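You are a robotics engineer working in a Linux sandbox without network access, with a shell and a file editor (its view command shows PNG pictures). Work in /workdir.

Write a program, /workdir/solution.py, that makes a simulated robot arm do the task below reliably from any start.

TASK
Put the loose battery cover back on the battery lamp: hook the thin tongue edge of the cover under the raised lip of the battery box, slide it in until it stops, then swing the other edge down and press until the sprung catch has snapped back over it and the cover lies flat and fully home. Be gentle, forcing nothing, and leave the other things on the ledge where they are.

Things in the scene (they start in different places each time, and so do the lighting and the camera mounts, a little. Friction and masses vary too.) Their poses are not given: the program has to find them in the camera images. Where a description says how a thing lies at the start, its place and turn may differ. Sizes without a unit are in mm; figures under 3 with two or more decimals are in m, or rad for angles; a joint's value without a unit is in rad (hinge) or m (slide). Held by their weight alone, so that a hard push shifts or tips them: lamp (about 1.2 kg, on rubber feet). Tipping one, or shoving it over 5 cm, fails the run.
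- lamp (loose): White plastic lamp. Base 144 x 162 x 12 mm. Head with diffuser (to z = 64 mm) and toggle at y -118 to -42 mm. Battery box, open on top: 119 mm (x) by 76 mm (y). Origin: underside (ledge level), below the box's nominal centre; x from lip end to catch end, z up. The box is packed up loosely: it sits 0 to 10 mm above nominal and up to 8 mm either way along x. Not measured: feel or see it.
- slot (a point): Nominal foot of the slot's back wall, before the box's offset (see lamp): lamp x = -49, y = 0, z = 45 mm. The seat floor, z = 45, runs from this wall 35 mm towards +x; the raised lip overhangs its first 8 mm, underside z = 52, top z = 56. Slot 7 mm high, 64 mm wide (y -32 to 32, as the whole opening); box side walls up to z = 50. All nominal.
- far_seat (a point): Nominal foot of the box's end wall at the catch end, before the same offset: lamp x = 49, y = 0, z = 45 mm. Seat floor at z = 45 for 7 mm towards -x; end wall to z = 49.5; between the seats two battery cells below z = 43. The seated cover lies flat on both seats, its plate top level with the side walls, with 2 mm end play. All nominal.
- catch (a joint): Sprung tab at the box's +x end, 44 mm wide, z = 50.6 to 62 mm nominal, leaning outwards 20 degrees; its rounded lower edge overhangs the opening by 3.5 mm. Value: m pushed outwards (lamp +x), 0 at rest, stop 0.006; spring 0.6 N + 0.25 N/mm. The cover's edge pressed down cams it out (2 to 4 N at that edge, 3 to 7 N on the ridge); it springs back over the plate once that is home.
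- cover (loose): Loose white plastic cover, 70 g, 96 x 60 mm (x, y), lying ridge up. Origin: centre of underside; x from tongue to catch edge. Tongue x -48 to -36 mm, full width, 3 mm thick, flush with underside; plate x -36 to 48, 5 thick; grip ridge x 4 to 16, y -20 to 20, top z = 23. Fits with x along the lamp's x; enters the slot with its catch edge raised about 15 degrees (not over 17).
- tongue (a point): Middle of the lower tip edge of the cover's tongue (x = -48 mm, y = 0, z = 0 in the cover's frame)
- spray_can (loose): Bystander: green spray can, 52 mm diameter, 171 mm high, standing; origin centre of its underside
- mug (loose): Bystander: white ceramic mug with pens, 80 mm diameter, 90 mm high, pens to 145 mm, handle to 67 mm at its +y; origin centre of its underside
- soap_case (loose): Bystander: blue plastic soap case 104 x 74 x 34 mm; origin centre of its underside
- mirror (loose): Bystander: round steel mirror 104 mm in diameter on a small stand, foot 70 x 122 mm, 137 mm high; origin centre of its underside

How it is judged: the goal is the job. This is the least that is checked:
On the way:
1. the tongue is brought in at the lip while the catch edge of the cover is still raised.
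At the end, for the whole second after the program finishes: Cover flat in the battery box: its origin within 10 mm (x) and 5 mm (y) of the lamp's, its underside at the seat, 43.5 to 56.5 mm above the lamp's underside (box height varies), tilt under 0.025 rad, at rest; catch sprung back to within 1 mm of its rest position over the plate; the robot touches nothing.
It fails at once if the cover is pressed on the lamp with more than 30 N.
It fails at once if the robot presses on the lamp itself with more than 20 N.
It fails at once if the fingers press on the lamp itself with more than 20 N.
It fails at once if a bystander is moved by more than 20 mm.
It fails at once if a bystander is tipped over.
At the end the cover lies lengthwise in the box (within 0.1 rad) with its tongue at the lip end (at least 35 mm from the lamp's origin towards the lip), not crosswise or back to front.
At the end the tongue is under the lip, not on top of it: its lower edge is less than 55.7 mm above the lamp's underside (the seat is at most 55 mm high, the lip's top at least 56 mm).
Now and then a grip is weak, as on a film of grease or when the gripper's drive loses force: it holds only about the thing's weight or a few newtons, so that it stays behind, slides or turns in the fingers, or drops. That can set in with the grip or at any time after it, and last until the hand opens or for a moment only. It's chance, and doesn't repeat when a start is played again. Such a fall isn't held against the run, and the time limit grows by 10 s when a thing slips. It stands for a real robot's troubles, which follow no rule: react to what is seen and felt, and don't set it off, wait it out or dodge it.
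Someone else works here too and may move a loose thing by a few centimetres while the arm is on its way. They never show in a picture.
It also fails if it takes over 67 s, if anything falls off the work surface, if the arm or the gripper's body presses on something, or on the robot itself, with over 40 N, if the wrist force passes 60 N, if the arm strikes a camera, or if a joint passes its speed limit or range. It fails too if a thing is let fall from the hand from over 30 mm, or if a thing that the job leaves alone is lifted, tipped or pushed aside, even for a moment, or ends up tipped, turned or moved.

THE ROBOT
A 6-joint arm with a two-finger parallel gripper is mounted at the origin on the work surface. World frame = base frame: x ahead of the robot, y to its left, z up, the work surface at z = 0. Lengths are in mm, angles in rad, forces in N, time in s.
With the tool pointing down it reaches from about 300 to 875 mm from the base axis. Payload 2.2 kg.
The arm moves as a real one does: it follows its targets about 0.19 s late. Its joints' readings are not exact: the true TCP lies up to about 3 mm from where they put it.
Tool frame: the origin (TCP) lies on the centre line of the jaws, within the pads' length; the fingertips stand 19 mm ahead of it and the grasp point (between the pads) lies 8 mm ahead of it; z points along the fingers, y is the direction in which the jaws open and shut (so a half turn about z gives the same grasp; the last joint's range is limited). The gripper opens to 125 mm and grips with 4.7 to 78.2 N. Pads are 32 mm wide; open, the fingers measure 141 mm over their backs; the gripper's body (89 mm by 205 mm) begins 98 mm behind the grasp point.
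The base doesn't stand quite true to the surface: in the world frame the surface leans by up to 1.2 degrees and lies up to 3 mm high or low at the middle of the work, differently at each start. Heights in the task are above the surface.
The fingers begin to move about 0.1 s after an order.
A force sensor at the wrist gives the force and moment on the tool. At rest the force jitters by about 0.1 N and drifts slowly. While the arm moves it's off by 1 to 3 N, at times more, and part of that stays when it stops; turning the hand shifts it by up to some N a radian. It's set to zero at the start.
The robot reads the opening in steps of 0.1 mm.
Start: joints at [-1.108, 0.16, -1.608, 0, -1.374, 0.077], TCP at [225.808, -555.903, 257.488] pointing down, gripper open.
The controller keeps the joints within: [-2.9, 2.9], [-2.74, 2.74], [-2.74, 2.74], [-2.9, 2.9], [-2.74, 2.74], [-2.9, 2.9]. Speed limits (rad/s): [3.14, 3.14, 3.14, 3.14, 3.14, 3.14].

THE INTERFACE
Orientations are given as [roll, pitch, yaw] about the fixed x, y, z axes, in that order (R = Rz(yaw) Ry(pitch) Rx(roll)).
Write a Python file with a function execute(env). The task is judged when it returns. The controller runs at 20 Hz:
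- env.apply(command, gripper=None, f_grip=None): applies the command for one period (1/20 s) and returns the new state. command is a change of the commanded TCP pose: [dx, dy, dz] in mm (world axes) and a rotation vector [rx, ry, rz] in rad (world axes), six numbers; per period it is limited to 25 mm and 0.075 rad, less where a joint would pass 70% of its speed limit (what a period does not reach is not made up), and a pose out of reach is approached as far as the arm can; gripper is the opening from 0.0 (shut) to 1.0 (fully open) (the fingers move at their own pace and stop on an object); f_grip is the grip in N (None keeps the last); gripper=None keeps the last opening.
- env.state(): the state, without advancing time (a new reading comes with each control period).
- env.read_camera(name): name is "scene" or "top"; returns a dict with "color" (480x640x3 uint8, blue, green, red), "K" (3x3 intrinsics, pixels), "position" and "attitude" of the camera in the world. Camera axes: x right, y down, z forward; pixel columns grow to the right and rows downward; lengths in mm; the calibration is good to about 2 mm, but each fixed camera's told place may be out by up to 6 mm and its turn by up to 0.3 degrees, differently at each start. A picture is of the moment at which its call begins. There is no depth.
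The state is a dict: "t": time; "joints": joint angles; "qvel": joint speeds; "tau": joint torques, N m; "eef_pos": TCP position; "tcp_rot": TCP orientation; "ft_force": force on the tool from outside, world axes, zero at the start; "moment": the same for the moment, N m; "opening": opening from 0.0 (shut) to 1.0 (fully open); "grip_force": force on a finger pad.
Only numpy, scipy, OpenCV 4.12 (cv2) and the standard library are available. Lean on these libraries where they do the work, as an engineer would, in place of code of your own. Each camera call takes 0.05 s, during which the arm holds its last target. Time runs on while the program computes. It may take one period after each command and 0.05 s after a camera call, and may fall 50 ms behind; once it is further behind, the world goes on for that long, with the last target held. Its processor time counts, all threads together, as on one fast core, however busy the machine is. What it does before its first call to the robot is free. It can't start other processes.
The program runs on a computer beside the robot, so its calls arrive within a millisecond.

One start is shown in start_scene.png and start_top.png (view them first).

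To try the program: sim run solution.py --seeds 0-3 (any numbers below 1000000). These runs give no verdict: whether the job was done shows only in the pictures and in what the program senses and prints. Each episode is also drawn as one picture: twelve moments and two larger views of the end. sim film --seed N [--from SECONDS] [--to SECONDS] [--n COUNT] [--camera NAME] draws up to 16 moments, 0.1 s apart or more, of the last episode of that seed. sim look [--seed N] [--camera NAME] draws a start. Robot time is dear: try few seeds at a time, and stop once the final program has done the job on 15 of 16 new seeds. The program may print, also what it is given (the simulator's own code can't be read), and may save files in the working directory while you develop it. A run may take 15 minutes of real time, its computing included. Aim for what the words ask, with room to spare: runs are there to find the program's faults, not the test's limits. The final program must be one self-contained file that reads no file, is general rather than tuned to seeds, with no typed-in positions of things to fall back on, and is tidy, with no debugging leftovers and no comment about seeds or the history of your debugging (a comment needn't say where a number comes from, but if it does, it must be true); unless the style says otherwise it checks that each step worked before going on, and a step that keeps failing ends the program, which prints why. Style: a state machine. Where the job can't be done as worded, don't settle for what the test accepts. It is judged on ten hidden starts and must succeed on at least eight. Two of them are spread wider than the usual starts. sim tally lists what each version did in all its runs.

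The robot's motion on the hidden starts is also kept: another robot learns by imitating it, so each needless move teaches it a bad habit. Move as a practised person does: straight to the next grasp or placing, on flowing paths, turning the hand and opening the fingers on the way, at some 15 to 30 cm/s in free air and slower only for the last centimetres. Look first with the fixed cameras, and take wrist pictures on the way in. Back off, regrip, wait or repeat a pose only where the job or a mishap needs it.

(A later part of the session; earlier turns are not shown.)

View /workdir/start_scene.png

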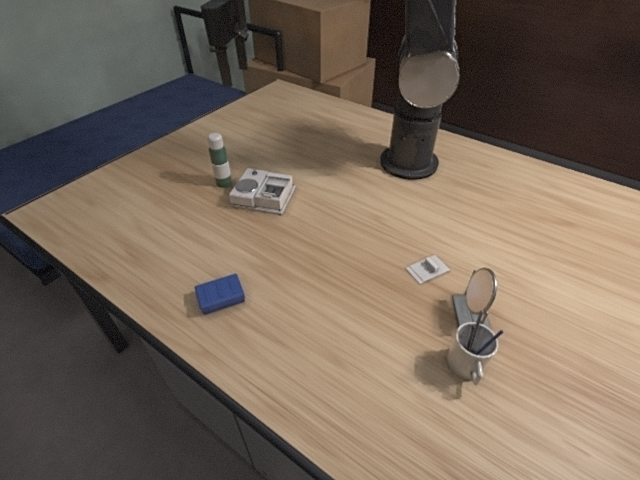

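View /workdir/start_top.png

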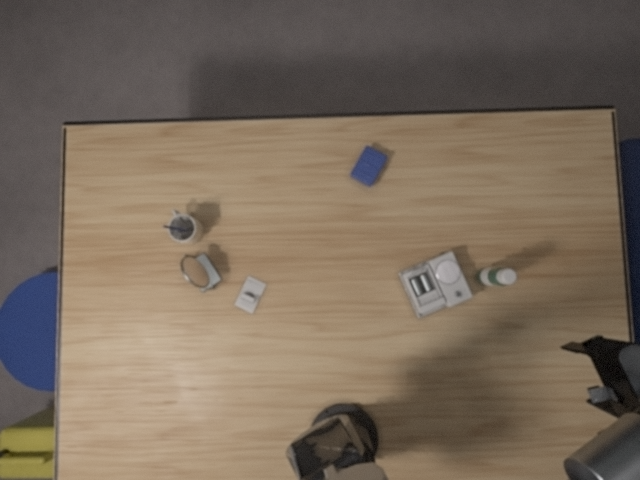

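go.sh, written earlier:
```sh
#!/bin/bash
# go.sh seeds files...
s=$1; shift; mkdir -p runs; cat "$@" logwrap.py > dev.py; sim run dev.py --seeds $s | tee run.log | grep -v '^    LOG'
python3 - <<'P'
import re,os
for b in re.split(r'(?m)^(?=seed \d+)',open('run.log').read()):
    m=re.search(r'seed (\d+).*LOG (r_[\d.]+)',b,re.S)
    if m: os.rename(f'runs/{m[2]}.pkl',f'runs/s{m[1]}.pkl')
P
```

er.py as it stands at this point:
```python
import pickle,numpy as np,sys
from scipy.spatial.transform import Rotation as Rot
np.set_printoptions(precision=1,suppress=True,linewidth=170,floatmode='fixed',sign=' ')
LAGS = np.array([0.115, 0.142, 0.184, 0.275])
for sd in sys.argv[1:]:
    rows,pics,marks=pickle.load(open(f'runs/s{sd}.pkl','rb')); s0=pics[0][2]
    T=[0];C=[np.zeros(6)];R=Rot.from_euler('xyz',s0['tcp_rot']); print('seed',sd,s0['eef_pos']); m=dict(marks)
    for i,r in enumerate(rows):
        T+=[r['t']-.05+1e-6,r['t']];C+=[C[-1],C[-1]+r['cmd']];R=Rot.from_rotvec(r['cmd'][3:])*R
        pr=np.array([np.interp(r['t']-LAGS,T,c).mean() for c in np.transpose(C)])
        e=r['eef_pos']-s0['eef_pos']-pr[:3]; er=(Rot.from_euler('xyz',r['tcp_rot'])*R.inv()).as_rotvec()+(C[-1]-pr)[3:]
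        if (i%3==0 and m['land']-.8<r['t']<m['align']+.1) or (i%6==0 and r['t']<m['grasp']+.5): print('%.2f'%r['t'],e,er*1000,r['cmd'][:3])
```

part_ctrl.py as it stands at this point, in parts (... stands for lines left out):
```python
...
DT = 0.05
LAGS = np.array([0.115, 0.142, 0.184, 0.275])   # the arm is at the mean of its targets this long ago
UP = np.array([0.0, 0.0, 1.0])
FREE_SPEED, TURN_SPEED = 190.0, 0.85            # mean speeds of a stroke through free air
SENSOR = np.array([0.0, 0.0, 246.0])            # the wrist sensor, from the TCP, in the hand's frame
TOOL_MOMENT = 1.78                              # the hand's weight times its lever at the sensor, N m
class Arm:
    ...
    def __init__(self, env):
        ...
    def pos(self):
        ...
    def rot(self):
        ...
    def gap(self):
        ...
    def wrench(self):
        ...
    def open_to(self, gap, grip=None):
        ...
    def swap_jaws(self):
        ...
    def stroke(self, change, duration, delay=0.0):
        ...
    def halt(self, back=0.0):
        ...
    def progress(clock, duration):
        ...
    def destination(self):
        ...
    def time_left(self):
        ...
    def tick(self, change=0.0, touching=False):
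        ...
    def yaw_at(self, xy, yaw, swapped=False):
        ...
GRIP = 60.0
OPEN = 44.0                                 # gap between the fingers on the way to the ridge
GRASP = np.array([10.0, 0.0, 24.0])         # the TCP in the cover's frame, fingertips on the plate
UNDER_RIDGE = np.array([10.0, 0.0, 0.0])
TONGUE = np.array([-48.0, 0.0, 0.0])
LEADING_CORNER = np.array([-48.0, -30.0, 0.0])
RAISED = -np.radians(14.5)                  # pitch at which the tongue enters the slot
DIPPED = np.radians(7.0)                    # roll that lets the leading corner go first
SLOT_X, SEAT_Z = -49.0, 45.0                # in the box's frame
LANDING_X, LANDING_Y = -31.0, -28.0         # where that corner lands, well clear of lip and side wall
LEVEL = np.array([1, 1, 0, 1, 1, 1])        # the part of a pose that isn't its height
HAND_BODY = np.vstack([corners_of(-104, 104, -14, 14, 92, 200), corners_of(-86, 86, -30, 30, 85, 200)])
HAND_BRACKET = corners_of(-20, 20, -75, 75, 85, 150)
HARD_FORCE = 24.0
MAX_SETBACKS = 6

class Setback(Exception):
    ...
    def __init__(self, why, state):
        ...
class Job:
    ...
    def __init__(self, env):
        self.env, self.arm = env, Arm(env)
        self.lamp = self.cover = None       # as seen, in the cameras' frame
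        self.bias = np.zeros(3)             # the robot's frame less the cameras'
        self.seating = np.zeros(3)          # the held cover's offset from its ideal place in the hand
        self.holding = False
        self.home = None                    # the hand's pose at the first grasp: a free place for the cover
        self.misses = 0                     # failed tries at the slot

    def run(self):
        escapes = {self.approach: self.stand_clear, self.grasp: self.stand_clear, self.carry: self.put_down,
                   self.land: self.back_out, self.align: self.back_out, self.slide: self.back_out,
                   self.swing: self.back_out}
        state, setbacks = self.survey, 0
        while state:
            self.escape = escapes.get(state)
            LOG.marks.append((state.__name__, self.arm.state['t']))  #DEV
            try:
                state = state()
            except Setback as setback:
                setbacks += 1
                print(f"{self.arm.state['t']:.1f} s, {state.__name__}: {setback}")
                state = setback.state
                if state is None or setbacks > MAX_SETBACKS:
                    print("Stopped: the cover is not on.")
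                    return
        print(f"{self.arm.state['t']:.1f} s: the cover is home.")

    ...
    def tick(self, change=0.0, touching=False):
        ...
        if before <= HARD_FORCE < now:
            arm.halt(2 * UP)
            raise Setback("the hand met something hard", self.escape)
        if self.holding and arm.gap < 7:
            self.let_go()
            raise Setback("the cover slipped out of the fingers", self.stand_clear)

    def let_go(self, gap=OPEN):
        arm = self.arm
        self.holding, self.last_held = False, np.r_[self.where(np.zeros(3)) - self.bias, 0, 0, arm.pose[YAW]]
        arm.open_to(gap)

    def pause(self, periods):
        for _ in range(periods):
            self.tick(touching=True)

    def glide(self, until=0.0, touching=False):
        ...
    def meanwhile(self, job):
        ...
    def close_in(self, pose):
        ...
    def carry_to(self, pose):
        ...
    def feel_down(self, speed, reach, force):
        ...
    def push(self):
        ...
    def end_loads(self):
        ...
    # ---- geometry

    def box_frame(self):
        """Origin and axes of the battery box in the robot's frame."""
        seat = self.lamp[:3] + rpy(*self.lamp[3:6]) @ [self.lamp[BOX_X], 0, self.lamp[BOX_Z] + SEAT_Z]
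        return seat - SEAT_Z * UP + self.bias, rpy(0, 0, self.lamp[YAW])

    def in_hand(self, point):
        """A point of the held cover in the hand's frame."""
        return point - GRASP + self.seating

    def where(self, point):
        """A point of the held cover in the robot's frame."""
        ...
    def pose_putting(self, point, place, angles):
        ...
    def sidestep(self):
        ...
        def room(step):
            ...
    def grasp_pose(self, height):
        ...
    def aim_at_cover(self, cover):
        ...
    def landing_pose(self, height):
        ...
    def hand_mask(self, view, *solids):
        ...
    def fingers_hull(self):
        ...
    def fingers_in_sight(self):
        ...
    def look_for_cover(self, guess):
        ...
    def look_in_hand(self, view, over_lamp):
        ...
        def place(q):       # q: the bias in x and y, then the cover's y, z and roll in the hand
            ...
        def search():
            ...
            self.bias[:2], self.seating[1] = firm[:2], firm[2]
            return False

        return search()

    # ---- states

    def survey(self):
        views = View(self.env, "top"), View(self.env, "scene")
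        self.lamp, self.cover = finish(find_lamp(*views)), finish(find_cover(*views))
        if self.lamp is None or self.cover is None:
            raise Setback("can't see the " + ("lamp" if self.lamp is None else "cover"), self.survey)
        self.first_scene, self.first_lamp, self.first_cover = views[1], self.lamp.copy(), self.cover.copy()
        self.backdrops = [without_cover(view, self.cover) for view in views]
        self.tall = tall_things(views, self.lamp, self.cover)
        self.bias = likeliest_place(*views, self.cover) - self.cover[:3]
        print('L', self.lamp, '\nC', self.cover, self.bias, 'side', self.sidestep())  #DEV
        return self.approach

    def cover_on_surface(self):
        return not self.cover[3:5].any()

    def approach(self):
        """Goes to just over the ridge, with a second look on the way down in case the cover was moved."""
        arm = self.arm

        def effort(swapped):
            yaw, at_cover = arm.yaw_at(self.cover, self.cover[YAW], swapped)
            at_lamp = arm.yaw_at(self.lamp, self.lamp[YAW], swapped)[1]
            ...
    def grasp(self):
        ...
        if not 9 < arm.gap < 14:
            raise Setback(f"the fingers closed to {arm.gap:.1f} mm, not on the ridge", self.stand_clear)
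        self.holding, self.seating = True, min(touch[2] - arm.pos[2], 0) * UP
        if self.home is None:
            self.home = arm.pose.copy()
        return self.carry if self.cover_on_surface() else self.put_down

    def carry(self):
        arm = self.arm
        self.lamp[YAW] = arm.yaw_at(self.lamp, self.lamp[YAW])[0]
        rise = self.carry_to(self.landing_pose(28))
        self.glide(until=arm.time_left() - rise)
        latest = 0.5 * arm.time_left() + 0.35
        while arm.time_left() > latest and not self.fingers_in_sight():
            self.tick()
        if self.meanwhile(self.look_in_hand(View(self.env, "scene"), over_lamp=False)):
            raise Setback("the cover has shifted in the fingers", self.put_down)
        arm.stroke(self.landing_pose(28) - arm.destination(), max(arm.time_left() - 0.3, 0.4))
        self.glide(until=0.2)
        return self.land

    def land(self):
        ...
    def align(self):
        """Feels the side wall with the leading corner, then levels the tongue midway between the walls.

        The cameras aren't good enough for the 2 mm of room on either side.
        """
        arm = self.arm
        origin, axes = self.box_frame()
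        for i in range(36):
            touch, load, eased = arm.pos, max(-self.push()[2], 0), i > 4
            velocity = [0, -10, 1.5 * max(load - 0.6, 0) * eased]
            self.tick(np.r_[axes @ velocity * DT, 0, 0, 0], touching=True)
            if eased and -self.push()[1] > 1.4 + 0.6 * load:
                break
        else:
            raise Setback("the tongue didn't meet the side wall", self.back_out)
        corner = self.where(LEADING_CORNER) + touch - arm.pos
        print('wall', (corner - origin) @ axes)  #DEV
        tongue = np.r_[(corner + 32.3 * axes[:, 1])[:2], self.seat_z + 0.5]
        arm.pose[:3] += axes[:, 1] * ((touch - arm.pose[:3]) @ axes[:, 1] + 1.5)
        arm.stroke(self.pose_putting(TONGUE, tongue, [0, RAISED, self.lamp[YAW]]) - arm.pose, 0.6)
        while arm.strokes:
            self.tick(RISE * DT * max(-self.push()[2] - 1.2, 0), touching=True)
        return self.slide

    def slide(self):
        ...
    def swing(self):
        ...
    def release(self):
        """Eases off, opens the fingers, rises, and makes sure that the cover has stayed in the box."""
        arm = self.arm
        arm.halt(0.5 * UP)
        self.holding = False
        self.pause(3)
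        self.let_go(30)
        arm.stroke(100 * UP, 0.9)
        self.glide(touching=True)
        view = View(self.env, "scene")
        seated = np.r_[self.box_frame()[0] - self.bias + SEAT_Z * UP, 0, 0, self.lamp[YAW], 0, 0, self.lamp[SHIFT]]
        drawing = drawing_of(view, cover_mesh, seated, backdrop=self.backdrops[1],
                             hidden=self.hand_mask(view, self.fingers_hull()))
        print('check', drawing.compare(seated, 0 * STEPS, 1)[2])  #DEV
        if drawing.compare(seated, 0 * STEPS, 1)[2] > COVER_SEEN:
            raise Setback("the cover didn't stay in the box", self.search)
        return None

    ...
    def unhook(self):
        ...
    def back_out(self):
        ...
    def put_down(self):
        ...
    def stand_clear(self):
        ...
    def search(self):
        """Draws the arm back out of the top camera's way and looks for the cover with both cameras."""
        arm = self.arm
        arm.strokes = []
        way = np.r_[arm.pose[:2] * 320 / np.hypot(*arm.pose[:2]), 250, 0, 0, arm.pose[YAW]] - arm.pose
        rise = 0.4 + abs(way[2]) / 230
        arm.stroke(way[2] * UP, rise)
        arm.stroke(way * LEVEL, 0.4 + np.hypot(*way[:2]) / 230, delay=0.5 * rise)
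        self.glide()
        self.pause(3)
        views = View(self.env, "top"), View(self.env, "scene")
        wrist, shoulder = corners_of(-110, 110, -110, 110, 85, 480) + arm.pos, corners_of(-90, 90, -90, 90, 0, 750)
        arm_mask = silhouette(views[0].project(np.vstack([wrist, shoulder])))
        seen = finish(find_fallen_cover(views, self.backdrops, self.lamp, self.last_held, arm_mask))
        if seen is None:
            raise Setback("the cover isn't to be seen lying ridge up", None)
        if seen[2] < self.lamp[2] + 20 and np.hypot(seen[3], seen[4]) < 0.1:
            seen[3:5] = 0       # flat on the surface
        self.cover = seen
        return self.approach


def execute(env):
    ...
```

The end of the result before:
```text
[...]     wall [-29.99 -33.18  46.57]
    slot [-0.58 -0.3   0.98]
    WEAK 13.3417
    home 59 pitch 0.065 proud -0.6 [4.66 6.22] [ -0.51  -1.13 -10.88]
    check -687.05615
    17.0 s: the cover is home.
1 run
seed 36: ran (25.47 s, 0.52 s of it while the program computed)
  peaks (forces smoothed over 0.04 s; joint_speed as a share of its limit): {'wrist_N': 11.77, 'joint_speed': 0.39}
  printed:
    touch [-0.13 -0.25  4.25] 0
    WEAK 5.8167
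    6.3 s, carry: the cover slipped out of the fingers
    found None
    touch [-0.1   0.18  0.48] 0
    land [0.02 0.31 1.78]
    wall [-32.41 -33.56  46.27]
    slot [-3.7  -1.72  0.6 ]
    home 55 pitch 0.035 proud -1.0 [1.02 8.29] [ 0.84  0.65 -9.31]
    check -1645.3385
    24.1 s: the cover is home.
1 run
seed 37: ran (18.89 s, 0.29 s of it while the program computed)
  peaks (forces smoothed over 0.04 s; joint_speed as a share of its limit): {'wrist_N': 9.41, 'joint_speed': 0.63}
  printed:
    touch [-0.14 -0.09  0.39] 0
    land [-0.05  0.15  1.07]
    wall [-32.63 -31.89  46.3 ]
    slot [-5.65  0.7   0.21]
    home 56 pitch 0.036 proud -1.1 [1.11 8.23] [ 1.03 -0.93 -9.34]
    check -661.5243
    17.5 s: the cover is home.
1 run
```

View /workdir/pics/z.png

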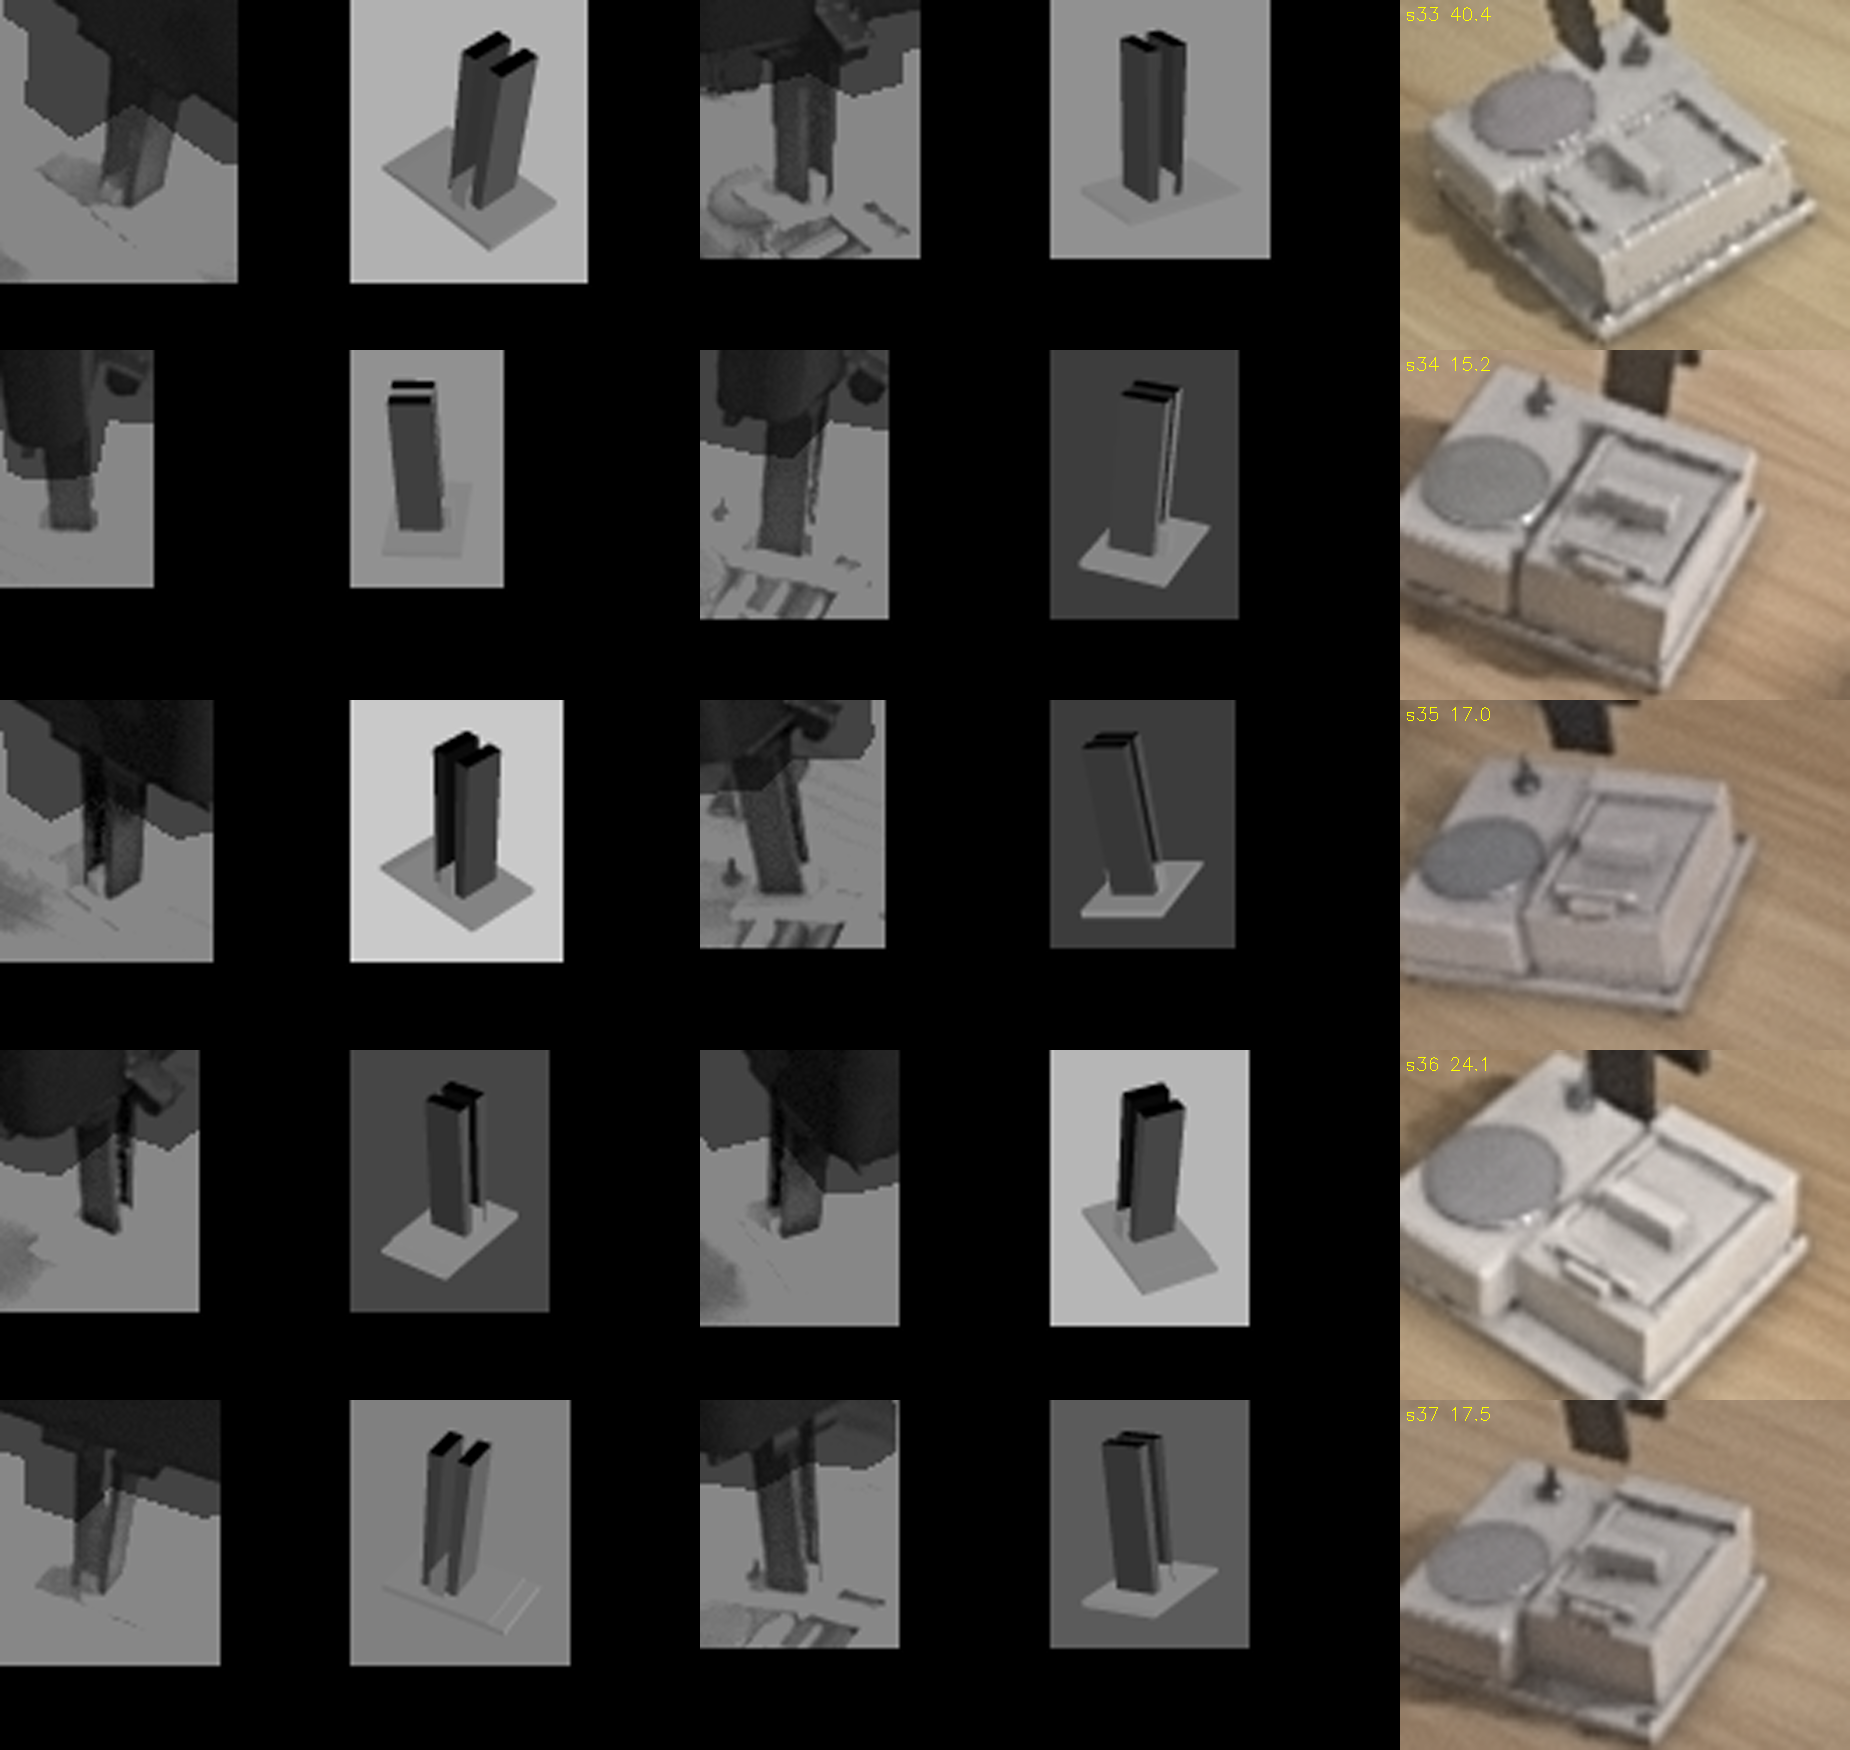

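```bash
cd /workdir; sed -i 's/-31.0, -28.0/-31.0, -27.0/; s/for i in range(36):/for i in range(42):/' part_ctrl.py
cat > part_tug.py <<'E'

def _tug(self):
    arm=self.arm; arm.halt(0.5*UP); self.pause(6); out=[]; z0=self.where(np.array([48.,0,0]))[2]
    for i in range(50):
        t=arm.pose[:3]+rpy(*arm.pose[3:])@self.in_hand(TONGUE)
        self.tick(self.pose_putting(TONGUE,t,[0,arm.pose[4]-0.003,arm.pose[5]])-arm.pose,True)
        e=self.end_loads()[1]
        if i%3==0: out.append('%.1f:%.1f'%(self.where(np.array([48.,0,0]))[2]-z0,e))
        if e<-6: break
    print('TUG',*out,'end %.1f'%e); return None
Job.release=_tug
E
./go.sh 38-40 part_vision.py part_ctrl.py part_dbg.py part_tug.py | grep -E "seed.*ran|TUG|home "
python3 - <<'E'
import pickle,numpy as np
for sd in (38,39):
    rows,pics,marks=pickle.load(open(f'runs/s{sd}.pkl','rb')); t=np.array([r['t'] for r in rows]); P=np.array([r['eef_pos'] for r in rows])
    v=np.linalg.norm(np.diff(P,axis=0),axis=1)/np.diff(t); print([(m,round(x,1)) for m,x in marks]); print(v[::3].round().astype(int).tolist())
E
```

```text
seed 38: ran (19.83 s, 0.28 s of it while the program computed)
    home 48 pitch 0.012 proud 1.0 [1.11 8.6 ] [ 1.67 -0.54 -9.71]
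    TUG 0.0:5.7 0.1:4.3 0.3:3.1 0.7:-1.3 1.1:-3.0 1.6:-6.4 end -6.4
seed 39: ran (17.8 s, 0.25 s of it while the program computed)
    home 49 pitch 0.022 proud 0.2 [2.02 7.76] [ 1.68 -0.58 -9.78]
    TUG 0.0:4.9 0.2:2.0 0.5:-1.4 1.2:-0.4 1.7:-5.1 end -6.4
seed 40: ran (20.3 s, 0.35 s of it while the program computed)
    home 57 pitch 0.046 proud -1.1 [1.71 8.55] [  1.32  -0.13 -10.26]
    TUG 0.0:5.2 0.2:3.4 0.5:0.1 1.0:-0.4 1.8:-5.5 end -6.3
[('survey', 0.0), ('approach', 0.0), ('grasp', 2.8), ('carry', 5.3), ('land', 10.4), ('align', 11.7), ('slide', 13.8), ('swing', 15.0), ('_tug', 17.4)]
[0, 20, 85, 129, 177, 219, 254, 279, 293, 297, 289, 279, 285, 290, 280, 242, 119, 97, 96, 83, 69, 99, 82, 34, 14, 15, 13, 12, 11, 4, 1, 6, 3, 14, 72, 160, 183, 167, 104, 31, 49, 63, 76, 87, 97, 107, 115, 119, 129, 137, 131, 134, 134, 132, 128, 125, 119, 111, 94, 95, 91, 72, 58, 48, 33, 44, 42, 37, 39, 54, 51, 24, 9, 13, 6, 3, 13, 11, 10, 10, 10, 10, 10, 10, 4, 2, 22, 21, 16, 17, 10, 20, 21, 20, 14, 5, 3, 3, 14, 13, 12, 11, 9, 8, 7, 9, 7, 4, 4, 5, 4, 3, 5, 6, 2, 0, 3, 8, 5, 3]
[('survey', 0.0), ('approach', 0.0), ('grasp', 4.2), ('carry', 6.0), ('land', 7.8), ('align', 9.5), ('slide', 11.2), ('swing', 13.1), ('_tug', 15.5)]
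[0, 19, 54, 88, 117, 148, 177, 205, 231, 252, 269, 283, 292, 297, 297, 293, 286, 274, 258, 239, 217, 212, 231, 247, 247, 204, 108, 120, 102, 98, 59, 18, 14, 16, 0, 1, 9, 11, 22, 101, 181, 189, 190, 182, 170, 205, 183, 136, 79, 40, 24, 29, 50, 41, 15, 9, 11, 10, 10, 7, 3, 8, 14, 12, 12, 10, 8, 2, 8, 11, 18, 11, 32, 11, 17, 17, 16, 21, 16, 11, 8, 7, 5, 3, 3, 10, 13, 12, 9, 8, 8, 10, 9, 5, 4, 5, 5, 8, 3, 3, 1, 3, 0, 1, 14, 4, 3]
```

```bash
cd /workdir; python3 - <<'E'
s=open('part_ctrl.py').read()
a=s.index("        self.lamp = self.cover = None"); b=s.index("    def run(self)")
s=s[:a]+'''        self.lamp = self.cover = None       # as seen, in the cameras' frame
        self.first_lamp = self.first_cover = self.first_scene = None        # the same at the survey
        self.backdrops = None               # the survey's pictures without the cover
        self.tall = None                    # where tall bystanders stand
        self.bias = np.zeros(3)             # the robot's frame less the cameras'
        self.holding = False
        self.seating = np.zeros(3)          # the held cover's offset from its ideal place in the hand
        self.last_held = None               # the cover's pose when it was last held or aimed at
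        self.home = None                    # the hand's pose at the first grasp: a free place for the cover
        self.zero = self.zero_axis = None   # the sensor's reading, and the hand's axis, before the last touch
        self.seat_z = None                  # the seat's height as felt
        self.misses = 0                     # failed tries at the slot
        self.escape = None                  # the state that follows a hard knock

'''+s[b:]
s=s.replace("        return not self.cover[3:5].any()","        return not self.cover[3:5].any()")
s=s.replace('''    def cover_on_surface(self):
        return not self.cover[3:5].any()

''','')
s=s.replace("    def in_hand(self, point):",'''    def cover_on_surface(self):
        """Only a cover that has fallen on or against the lamp is given a tilt."""
        return not self.cover[3:5].any()

    def in_hand(self, point):''')
s=s.replace('''    def survey(self):
''','''    def survey(self):
        """Finds the lamp, the cover and the tall bystanders with both cameras."""
''').replace('''    def carry(self):
''','''    def carry(self):
        """Takes the cover to over the box, tilting it on the way and looking how it sits in the fingers."""
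''')
s=s.replace("""        if seen[2] < self.lamp[2] + 20 and np.hypot(seen[3], seen[4]) < 0.1:""","""        if seen[2] < self.lamp[2] + 25 and np.hypot(seen[3], seen[4]) < 0.1:""")
s=s.replace("""    def let_go(self, gap=OPEN):
        arm = self.arm
        self.holding, self.last_held = False, np.r_[self.where(np.zeros(3)) - self.bias, 0, 0, arm.pose[YAW]]
        arm.open_to(gap)
""","""    def let_go(self, gap=OPEN):
        self.holding = False
        self.last_held = np.r_[self.where(np.zeros(3)) - self.bias, 0, 0, self.arm.pose[YAW]]
        self.arm.open_to(gap)
""")
s=s.replace("""        arm.halt(0.5 * UP)
        self.holding = False
""","""        arm.halt(0.5 * UP)
""")
open('part_ctrl.py','w').write(s)
t=open('part_vision.py').read()+s
open('solution.py','w').write(''.join(l for l in t.splitlines(True) if '#DEV' not in l))
E
awk 'length>120' solution.py; grep -n -E "LOG|DBG|DEV|seed" solution.py; wc -l solution.py; sed -n 1,110p solution.py; sed -n '/^def fit/,/^def ridge_ev/p;/^DT =/,/^GRIP/p' solution.py
```

```bash
cd /workdir; sim run solution.py --seeds 100-107
```

```text
1110 solution.py
"""Put the battery cover back on the lamp: hook the tongue under the lip, slide it in, press it home.

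The lamp and the cover are found by fitting drawn models to the two fixed cameras' pictures; the
last millimetres are felt with the wrist sensor. Lengths in mm, angles in rad, forces in N.
"""
import cv2
import numpy as np
from scipy.spatial.transform import Rotation

cv2.setNumThreads(1)


def rpy(roll, pitch, yaw):
    return Rotation.from_euler("xyz", [roll, pitch, yaw]).as_matrix()


def wrap(angle):
    return (angle + np.pi) % (2 * np.pi) - np.pi


# ---------------------------------------------------------------------------- pictures

CELL = 4.0      # size of a plan view's cells


class View:
    """One picture with its camera. The wooden surface is told from other things by its hue."""

    def __init__(self, env, name):
        shot = env.read_camera(name)
        self.name, self.K = name, np.asarray(shot["K"], float)
        self.pos, self.R = np.asarray(shot["position"], float), rpy(*shot["attitude"])
        self.blur = 0.9 if name == "top" else 0.55
        blue, green, red = cv2.split(shot["color"].astype(np.float32))
        ratio = (blue + 1) / (red + 1)
        grid = np.stack(np.meshgrid(np.linspace(300, 800, 25), np.linspace(-450, 450, 40), 0.0), -1)
        u, v = np.clip(self.project(grid.reshape(-1, 3)).astype(int), 0, [639, 479]).T
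        wood, level = np.median(ratio[v, u]), np.median(green[v, u])
        self.hue = ratio / wood - 1                  # 0 on wood, lit or shaded; about 0.3 on white
        self.brightness = green / level
        self.planes = cv2.merge([(blue - wood * red) * (3 / level), self.brightness])   # whiteness first

    def project(self, points):
        q = (points - self.pos) @ self.R
        return q[..., :2] / q[..., 2:] * self.K[0, 0] + self.K[:2, 2]

    def ray(self, pixel):
        d = self.R @ np.r_[(pixel - self.K[:2, 2]) / self.K[0, 0], 1]
        return d / np.linalg.norm(d)

    def plan(self, image, z, corner, size):
        """The image as seen from straight above on the plane at height z (columns x, rows y)."""
        to_ray = np.c_[[CELL, 0, 0], [0, CELL, 0], np.r_[corner, z] - self.pos]
        return cv2.warpPerspective(image, self.K @ self.R.T @ to_ray, size,
                                   flags=cv2.INTER_LINEAR | cv2.WARP_INVERSE_MAP)

    def shadowless(self):
        """Planes that show the cover's outline and the black fingers, but little of the hand's shadow."""
        return cv2.merge([np.clip(3.5 * self.hue, -0.3, 1.2), np.minimum(self.brightness, 0.9),
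                          1.3 * np.minimum(self.brightness, 0.7)])

    def white(self):
        """1 where the picture shows something pale and colourless, 0 on wood."""
        pale = np.clip((self.brightness - 0.5) / 0.25, 0, 1)
        return np.clip((self.hue - 0.06) / 0.14, 0, 1) * (self.hue < 0.7) * pale


def match_plan(plan, template, yaws):
    """Best (score, xy from the plan's corner, yaw) of a plan-view template, given as template(x, y)."""
    gx, gy = np.meshgrid(*[np.arange(-template.reach, template.reach + 1, CELL)] * 2)
    best = (-1.0, None, None)
    for yaw in yaws:
        c, s = np.cos(yaw), np.sin(yaw)
        weights = template(c * gx + s * gy, c * gy - s * gx).astype(np.float32)
        _, score, _, at = cv2.minMaxLoc(cv2.matchTemplate(plan, weights, cv2.TM_CCORR))
        if score > best[0]:
            best = (score, np.array(at) * CELL + template.reach, yaw)
    return best


def cover_template(x, y):
    outside = np.maximum(abs(x) - 48, abs(y) - 30)
    body, ring = outside < -1, (outside > 3) & (outside < 14)
    return body / body.sum() - ring / ring.sum()


def lamp_template(x, y):
    """Centred on the lamp's base: a pale rectangle with the dark cells off its middle."""
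    outside = np.maximum(abs(x) - 72, abs(y) - 81)
    cells = (abs(x - 14) < 26) & (abs(y - 37) < 28)
    body, ring = (outside < -2) & ~cells, (outside > 6) & (outside < 20)
    return body / body.sum() - ring / ring.sum() - 0.25 * cells / cells.sum()


def footprint_template(x, y):
    return np.clip(0.5 - np.maximum(abs(x) - 48, abs(y) - 30) / CELL, 0, 1)


cover_template.reach, lamp_template.reach, footprint_template.reach = 76, 136, 60


# ---------------------------------------------------------------------------- models

def box(x0, x1, y0, y1, z0, z1):
    """Faces of a box as (shade group, corners), in the order top, +x, -x, +y, -y."""
    return [("z", [(x0, y0, z1), (x1, y0, z1), (x1, y1, z1), (x0, y1, z1)]),
            ("+x", [(x1, y0, z0), (x1, y1, z0), (x1, y1, z1), (x1, y0, z1)]),
            ("-x", [(x0, y1, z0), (x0, y0, z0), (x0, y0, z1), (x0, y1, z1)]),
            ("+y", [(x1, y1, z0), (x0, y1, z0), (x0, y1, z1), (x1, y1, z1)]),
            ("-y", [(x0, y0, z0), (x1, y0, z0), (x1, y0, z1), (x0, y0, z1)])]
def fit(drawings, start, sigma, steps, softening):
    """Refines parameters from coarse to fine and returns them with the misfit.

    Like the searches that use it, this is a generator, so that the arm can move on between slices.
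    """
    p, sigma = np.array(start, float), np.array(sigma, float)
    stiffness = 1 / np.maximum(sigma, 1e-6) ** 2
    for soften in softening:
        H, g, misfit = np.diag(stiffness), stiffness * (start - p), 0.0
        for drawing in drawings:
            dH, dg, dm = drawing.compare(p, steps * (sigma > 0), soften)
            H, g, misfit = H + dH, g + dg, misfit + dm / len(drawings)
            yield
        p = p + np.clip(1.4 * np.linalg.solve(H, g), -8 * steps, 8 * steps)
    return p, misfit


def finish(job):
    """Runs a generator to its end and gives its result."""
    while True:
        try:
            next(job)
        except StopIteration as done:
            return done.value


# A thing as seen has these parameters: x, y, z, roll, pitch, yaw, the battery box's offsets along x
# and z, and a sideways shift in the scene picture that takes up the two cameras' disagreement.
YAW, BOX_X, BOX_Z, SHIFT = 5, 6, 7, 8
STEPS = np.array([1, 1, 1, 0.02, 0.02, 0.02, 1, 1, 0.4])
FREE = 1e3
COVER_SEEN = -150       # misfit against a backdrop below which the cover is taken to be there
AREA, AREA_SIZE = np.array([120.0, -720.0]), (210, 360)     # the part of the surface that is searched
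LAMP_HULL = corners_of(-76, 76, -122, 48, 0, 66)
COVER_HULL = corners_of(-60, 60, -42, 42, 0, 23)


def pixels_of(view, points, p, in_box=0):
    local = points + np.multiply.outer(in_box, [p[BOX_X], 0, p[BOX_Z]])
    return view.project(local @ rpy(*p[3:6]).T + p[:3]) + [p[SHIFT] * (view.name == "scene"), 0]


def drawing_of(view, make_mesh, p, **options):
    mesh = make_mesh((view.pos - p[:3]) @ rpy(*p[3:6]))
    return Drawing(view, mesh, lambda q: pixels_of(view, mesh.points, q, mesh.part), **options)


def find_lamp(top, scene):
    white, n = top.white(), int(150 / CELL)
    plan = top.plan(white, 40, AREA, AREA_SIZE)
    blob = 1.5 * cv2.blur(plan, (n, n)) - cv2.blur(plan, (2 * n, 2 * n))
    corner = np.array(cv2.minMaxLoc(blob)[3]) * CELL + AREA - 180
    score, xy, yaw = match_plan(top.plan(white, 40, corner, (91, 91)), lamp_template,
                                np.radians(np.arange(-180, 180, 6)))
    if score < 0.5:
        return None
    p = np.r_[corner + xy + rpy(0, 0, yaw)[:2, 1] * 37, 0, 0, 0, yaw, 0, 5, 0]
    sigma = [FREE, FREE, FREE, 0.006, 0.006, FREE, 5, 3, 5]
    drawings = [drawing_of(view, lamp_mesh, p) for view in (top, scene)]
    return (yield from fit(drawings, p, sigma, STEPS, [2.5, 2, 1.5, 1, 0.7, 0.5, 0, 0, 0, 0]))[0]


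def follow_lamp(before, now, p, hidden):
    """The lamp in a new scene picture, given where it was in an earlier one."""
    reach = 32
    outline = pixels_of(before, LAMP_HULL, p)
    u0, v0 = np.maximum(outline.min(0).astype(int), reach)
    u1, v1 = np.minimum(outline.max(0).astype(int), [640 - reach, 480 - reach])
    mask = (silhouette(outline) & ~hidden)[v0:v1, u0:u1].astype(np.float32)
    old, new = (cv2.merge([np.clip(view.hue * 4, 0, 1), np.minimum(view.brightness, 1.3)])
                for view in (before, now))
    cost = cv2.matchTemplate(new[v0 - reach:v1 + reach, u0 - reach:u1 + reach], old[v0:v1, u0:u1],
                             cv2.TM_SQDIFF, mask=cv2.merge([mask, mask]))
    moved = np.array(cv2.minMaxLoc(cost)[2]) - reach
    yield
    if np.hypot(*moved) < 1.5:
        return p
    middle = p[:3] + rpy(0, 0, p[YAW]) @ [0, -37, 40]
    ray = now.ray(now.project(middle) + moved)
    p = p + np.r_[now.pos + ray * (middle[2] - now.pos[2]) / ray[2] - middle, np.zeros(6)]
    drawing = drawing_of(now, lamp_mesh, p, hidden=hidden)
    return (yield from fit([drawing], p, [FREE, FREE, 0, 0, 0, FREE, 0, 0, 0], STEPS, [1.5, 1, 0.5, 0, 0]))[0]


def both_ways(p):
    return p, p + np.pi * np.eye(len(p))[YAW]


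def ridge_evidence(view, p):
DT = 0.05
LAGS = np.array([0.115, 0.142, 0.184, 0.275])   # the arm is at the mean of its targets this long ago
UP = np.array([0.0, 0.0, 1.0])
RISE = np.r_[UP, 0, 0, 0]                       # the same as a change of pose
FREE_SPEED, TURN_SPEED = 190.0, 0.85            # mean speeds of a stroke through free air
SENSOR = np.array([0.0, 0.0, 246.0])            # the wrist sensor, from the TCP, in the hand's frame
TOOL_MOMENT = 1.78                              # the hand's weight times its lever at the sensor, N m


class Arm:
    """Moves the hand along sums of smooth strokes, so that overlapping strokes blend into one path.

    A pose is [x, y, z, roll, pitch, yaw] of the hand's frame: origin at the TCP, x along the jaws'
    opening, z up the fingers. A held cover has the same axes.
    """

    def __init__(self, env):
        self.env, self.state = env, env.state()
        self.to_tool = np.array([[0.0, 1, 0], [1, 0, 0], [0, 0, -1]])
        self.sent_pos, self.sent_rot = self.pos.copy(), rpy(*self.state["tcp_rot"])
        self.pose = np.r_[self.pos, Rotation.from_matrix(self.rot).as_euler("xyz")]
        self.times, self.travel = [self.state["t"]], [np.zeros(6)]
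        self.error = np.zeros(6)        # steady difference between the pose read and the pose sent
        self.errors = [np.zeros(6)]     # its latest samples
        self.strokes, self.wrenches, self.speed = [], [np.zeros(6)], 0.0
        self.gripper = self.grip = None

    @property
    def pos(self):
        return np.asarray(self.state["eef_pos"], float)

    @property
    def rot(self):
        return rpy(*self.state["tcp_rot"]) @ self.to_tool.T

    @property
    def gap(self):
        return self.state["opening"] * 125

    @property
    def wrench(self):
        return self.wrenches[-1]

    def open_to(self, gap, grip=None):
        self.gripper, self.grip = gap / 125, grip

    def swap_jaws(self):
        """Turns the hand's frame half a turn on the tool: the same grasp with the jaws exchanged."""
        self.to_tool = np.diag([-1.0, -1.0, 1.0]) @ self.to_tool
        self.pose = self.pose * [1, 1, 1, -1, -1, 1] + [0, 0, 0, 0, 0, np.pi]

    def stroke(self, change, duration, delay=0.0):
        self.strokes.append([-delay, duration, np.r_[change, np.zeros(6 - len(change))]])

    def halt(self, back=0.0):
        """Drops the strokes and takes the place the hand has reached, plus `back`, as its target."""
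        self.strokes, self.pose[:3] = [], self.pos + back

    @staticmethod
    def progress(clock, duration):
        return 0.5 - 0.5 * np.cos(np.pi * np.clip(clock / duration, 0, 1))

    def destination(self):
        return self.pose + sum((1 - self.progress(c, d)) * change for c, d, change in self.strokes)

    def time_left(self):
        return max([d - c for c, d, _ in self.strokes], default=0.0)

    def tick(self, change=0.0, touching=False):
        """One control period: the strokes advance, and the pose changes by `change` as well."""
        self.pose = self.pose + change
        for stroke in self.strokes:
            clock, duration, total = stroke
            self.pose += total * (self.progress(clock + DT, duration) - self.progress(clock, duration))
            stroke[0] += DT
        self.strokes = [s for s in self.strokes if s[0] < s[1] - 1e-6]
        rot = Rotation.from_rotvec(-self.error[3:]).as_matrix() @ rpy(*self.pose[3:]) @ self.to_tool
        shift = self.pose[:3] - self.error[:3] - self.sent_pos
        turn = Rotation.from_matrix(rot @ self.sent_rot.T).as_rotvec()
        shift *= 24 / max(np.linalg.norm(shift), 24)
        turn *= 0.074 / max(np.linalg.norm(turn), 0.074)
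        before = self.pos
        self.state = self.env.apply(np.r_[shift, turn], gripper=self.gripper, f_grip=self.grip)
        self.sent_pos = self.sent_pos + shift
        self.sent_rot = Rotation.from_rotvec(turn).as_matrix() @ self.sent_rot
        now = self.state["t"]
        self.speed = np.linalg.norm(self.pos - before) / DT
        self.wrenches = self.wrenches[-30:] + [np.r_[self.state["ft_force"], self.state["moment"]]]
        self.times = self.times[-20:] + [now - DT + 1e-6, now]
        self.travel = self.travel[-20:] + [self.travel[-1], self.travel[-1] + np.r_[shift, turn]]
        if not touching:
            behind = self.travel[-1] - [np.interp(now - LAGS, self.times, c).mean() for c in np.transpose(self.travel)]
            off = Rotation.from_matrix(rpy(*self.state["tcp_rot"]) @ self.sent_rot.T).as_rotvec()
            self.errors = self.errors[-2:] + [np.r_[self.pos - self.sent_pos, off] + behind]
            self.error += (0.25 if self.speed < 40 else 0.12) * (self.errors[-1] - self.error)

    def yaw_at(self, xy, yaw, swapped=False):
        """The equivalent of this yaw that keeps the last joint in its range at xy, and that joint's angle."""
        pos, joint = self.pose[:2], self.state["joints"][5]
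        free = joint + wrap(np.arctan2(xy[1], xy[0]) - np.arctan2(pos[1], pos[0]))
        wanted = wrap(free - (yaw + np.pi * swapped - self.pose[YAW]))
        return self.pose[YAW] + free - wanted, wanted


# ---------------------------------------------------------------------------- the job

GRIP = 60.0
```

```text
seed 100: ran (17.31 s, 0.31 s of it while the program computed)
  peaks (forces smoothed over 0.04 s; joint_speed as a share of its limit): {'wrist_N': 8.43, 'joint_speed': 0.49}
  printed:
    16.0 s: the cover is home.
seed 101: ran (18.27 s, 0.32 s of it while the program computed)
  peaks (forces smoothed over 0.04 s; joint_speed as a share of its limit): {'wrist_N': 12.62, 'joint_speed': 0.29}
  printed:
    16.9 s: the cover is home.
seed 102: ran (18.22 s, 0.23 s of it while the program computed)
  peaks (forces smoothed over 0.04 s; joint_speed as a share of its limit): {'wrist_N': 12.81, 'joint_speed': 0.18}; upsets: ['cover was moved 26 mm at 1.9 s']
  printed:
    16.9 s: the cover is home.
seed 103: ran (20.19 s, 0.54 s of it while the program computed)
  peaks (forces smoothed over 0.04 s; joint_speed as a share of its limit): {'wrist_N': 9.54, 'joint_speed': 0.6}; upsets: ['cover was moved 18 mm at 3.7 s']
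  printed:
    18.8 s: the cover is home.
seed 104: ran (21.0 s, 0.25 s of it while the program computed)
  peaks (forces smoothed over 0.04 s; joint_speed as a share of its limit): {'wrist_N': 13.71, 'joint_speed': 0.43}
  printed:
    19.6 s: the cover is home.
seed 105: ran (41.19 s, 0.29 s of it while the program computed)
  peaks (forces smoothed over 0.04 s; joint_speed as a share of its limit): {'wrist_N': 10.35, 'joint_speed': 0.47}; upsets: ['cover was moved 29 mm at 2.7 s']
  printed:
    12.6 s, slide: the tongue stopped -9.3 mm from the end of the slot
    20.9 s, slide: the tongue stopped -9.3 mm from the end of the slot
    28.7 s, grasp: the fingers closed to 0.5 mm, not on the ridge
    31.5 s, grasp: the fingers closed to 0.5 mm, not on the ridge
    34.3 s, grasp: the fingers closed to 0.5 mm, not on the ridge
    37.1 s, grasp: the fingers closed to 0.5 mm, not on the ridge
    39.9 s, grasp: the fingers closed to 0.5 mm, not on the ridge
    Stopped: the cover is not on.
seed 106: ran (20.55 s, 0.5 s of it while the program computed)
  peaks (forces smoothed over 0.04 s; joint_speed as a share of its limit): {'wrist_N': 9.11, 'joint_speed': 0.23}
  printed:
    19.2 s: the cover is home.
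seed 107: ran (66.55 s, 0.3 s of it while the program computed)
  peaks (forces smoothed over 0.04 s; joint_speed as a share of its limit): {'wrist_N': 14.22, 'joint_speed': 0.35}
  printed:
    12.0 s, slide: the tongue stopped 13.3 mm from the end of the slot
    15.9 s, align: the tongue didn't meet the side wall
    29.4 s, land: the tongue didn't meet the seat
    33.0 s, land: the tongue didn't meet the seat
    47.3 s, land: the tongue didn't meet the seat
    50.9 s, land: the tongue didn't meet the seat
    65.2 s, land: the tongue didn't meet the seat
    Stopped: the cover is not on.
seed 100 drawn, picture: /workdir/pics/film_64_100.png
seed 101 drawn, picture: /workdir/pics/film_64_101.png
seed 102 drawn, picture: /workdir/pics/film_64_102.png
seed 103 drawn, picture: /workdir/pics/film_64_103.png
seed 104 drawn, picture: /workdir/pics/film_64_104.png
seed 105 drawn, picture: /workdir/pics/film_64_105.png
seed 106 drawn, picture: /workdir/pics/film_64_106.png
seed 107 drawn, picture: /workdir/pics/film_64_107.png
8 run
```

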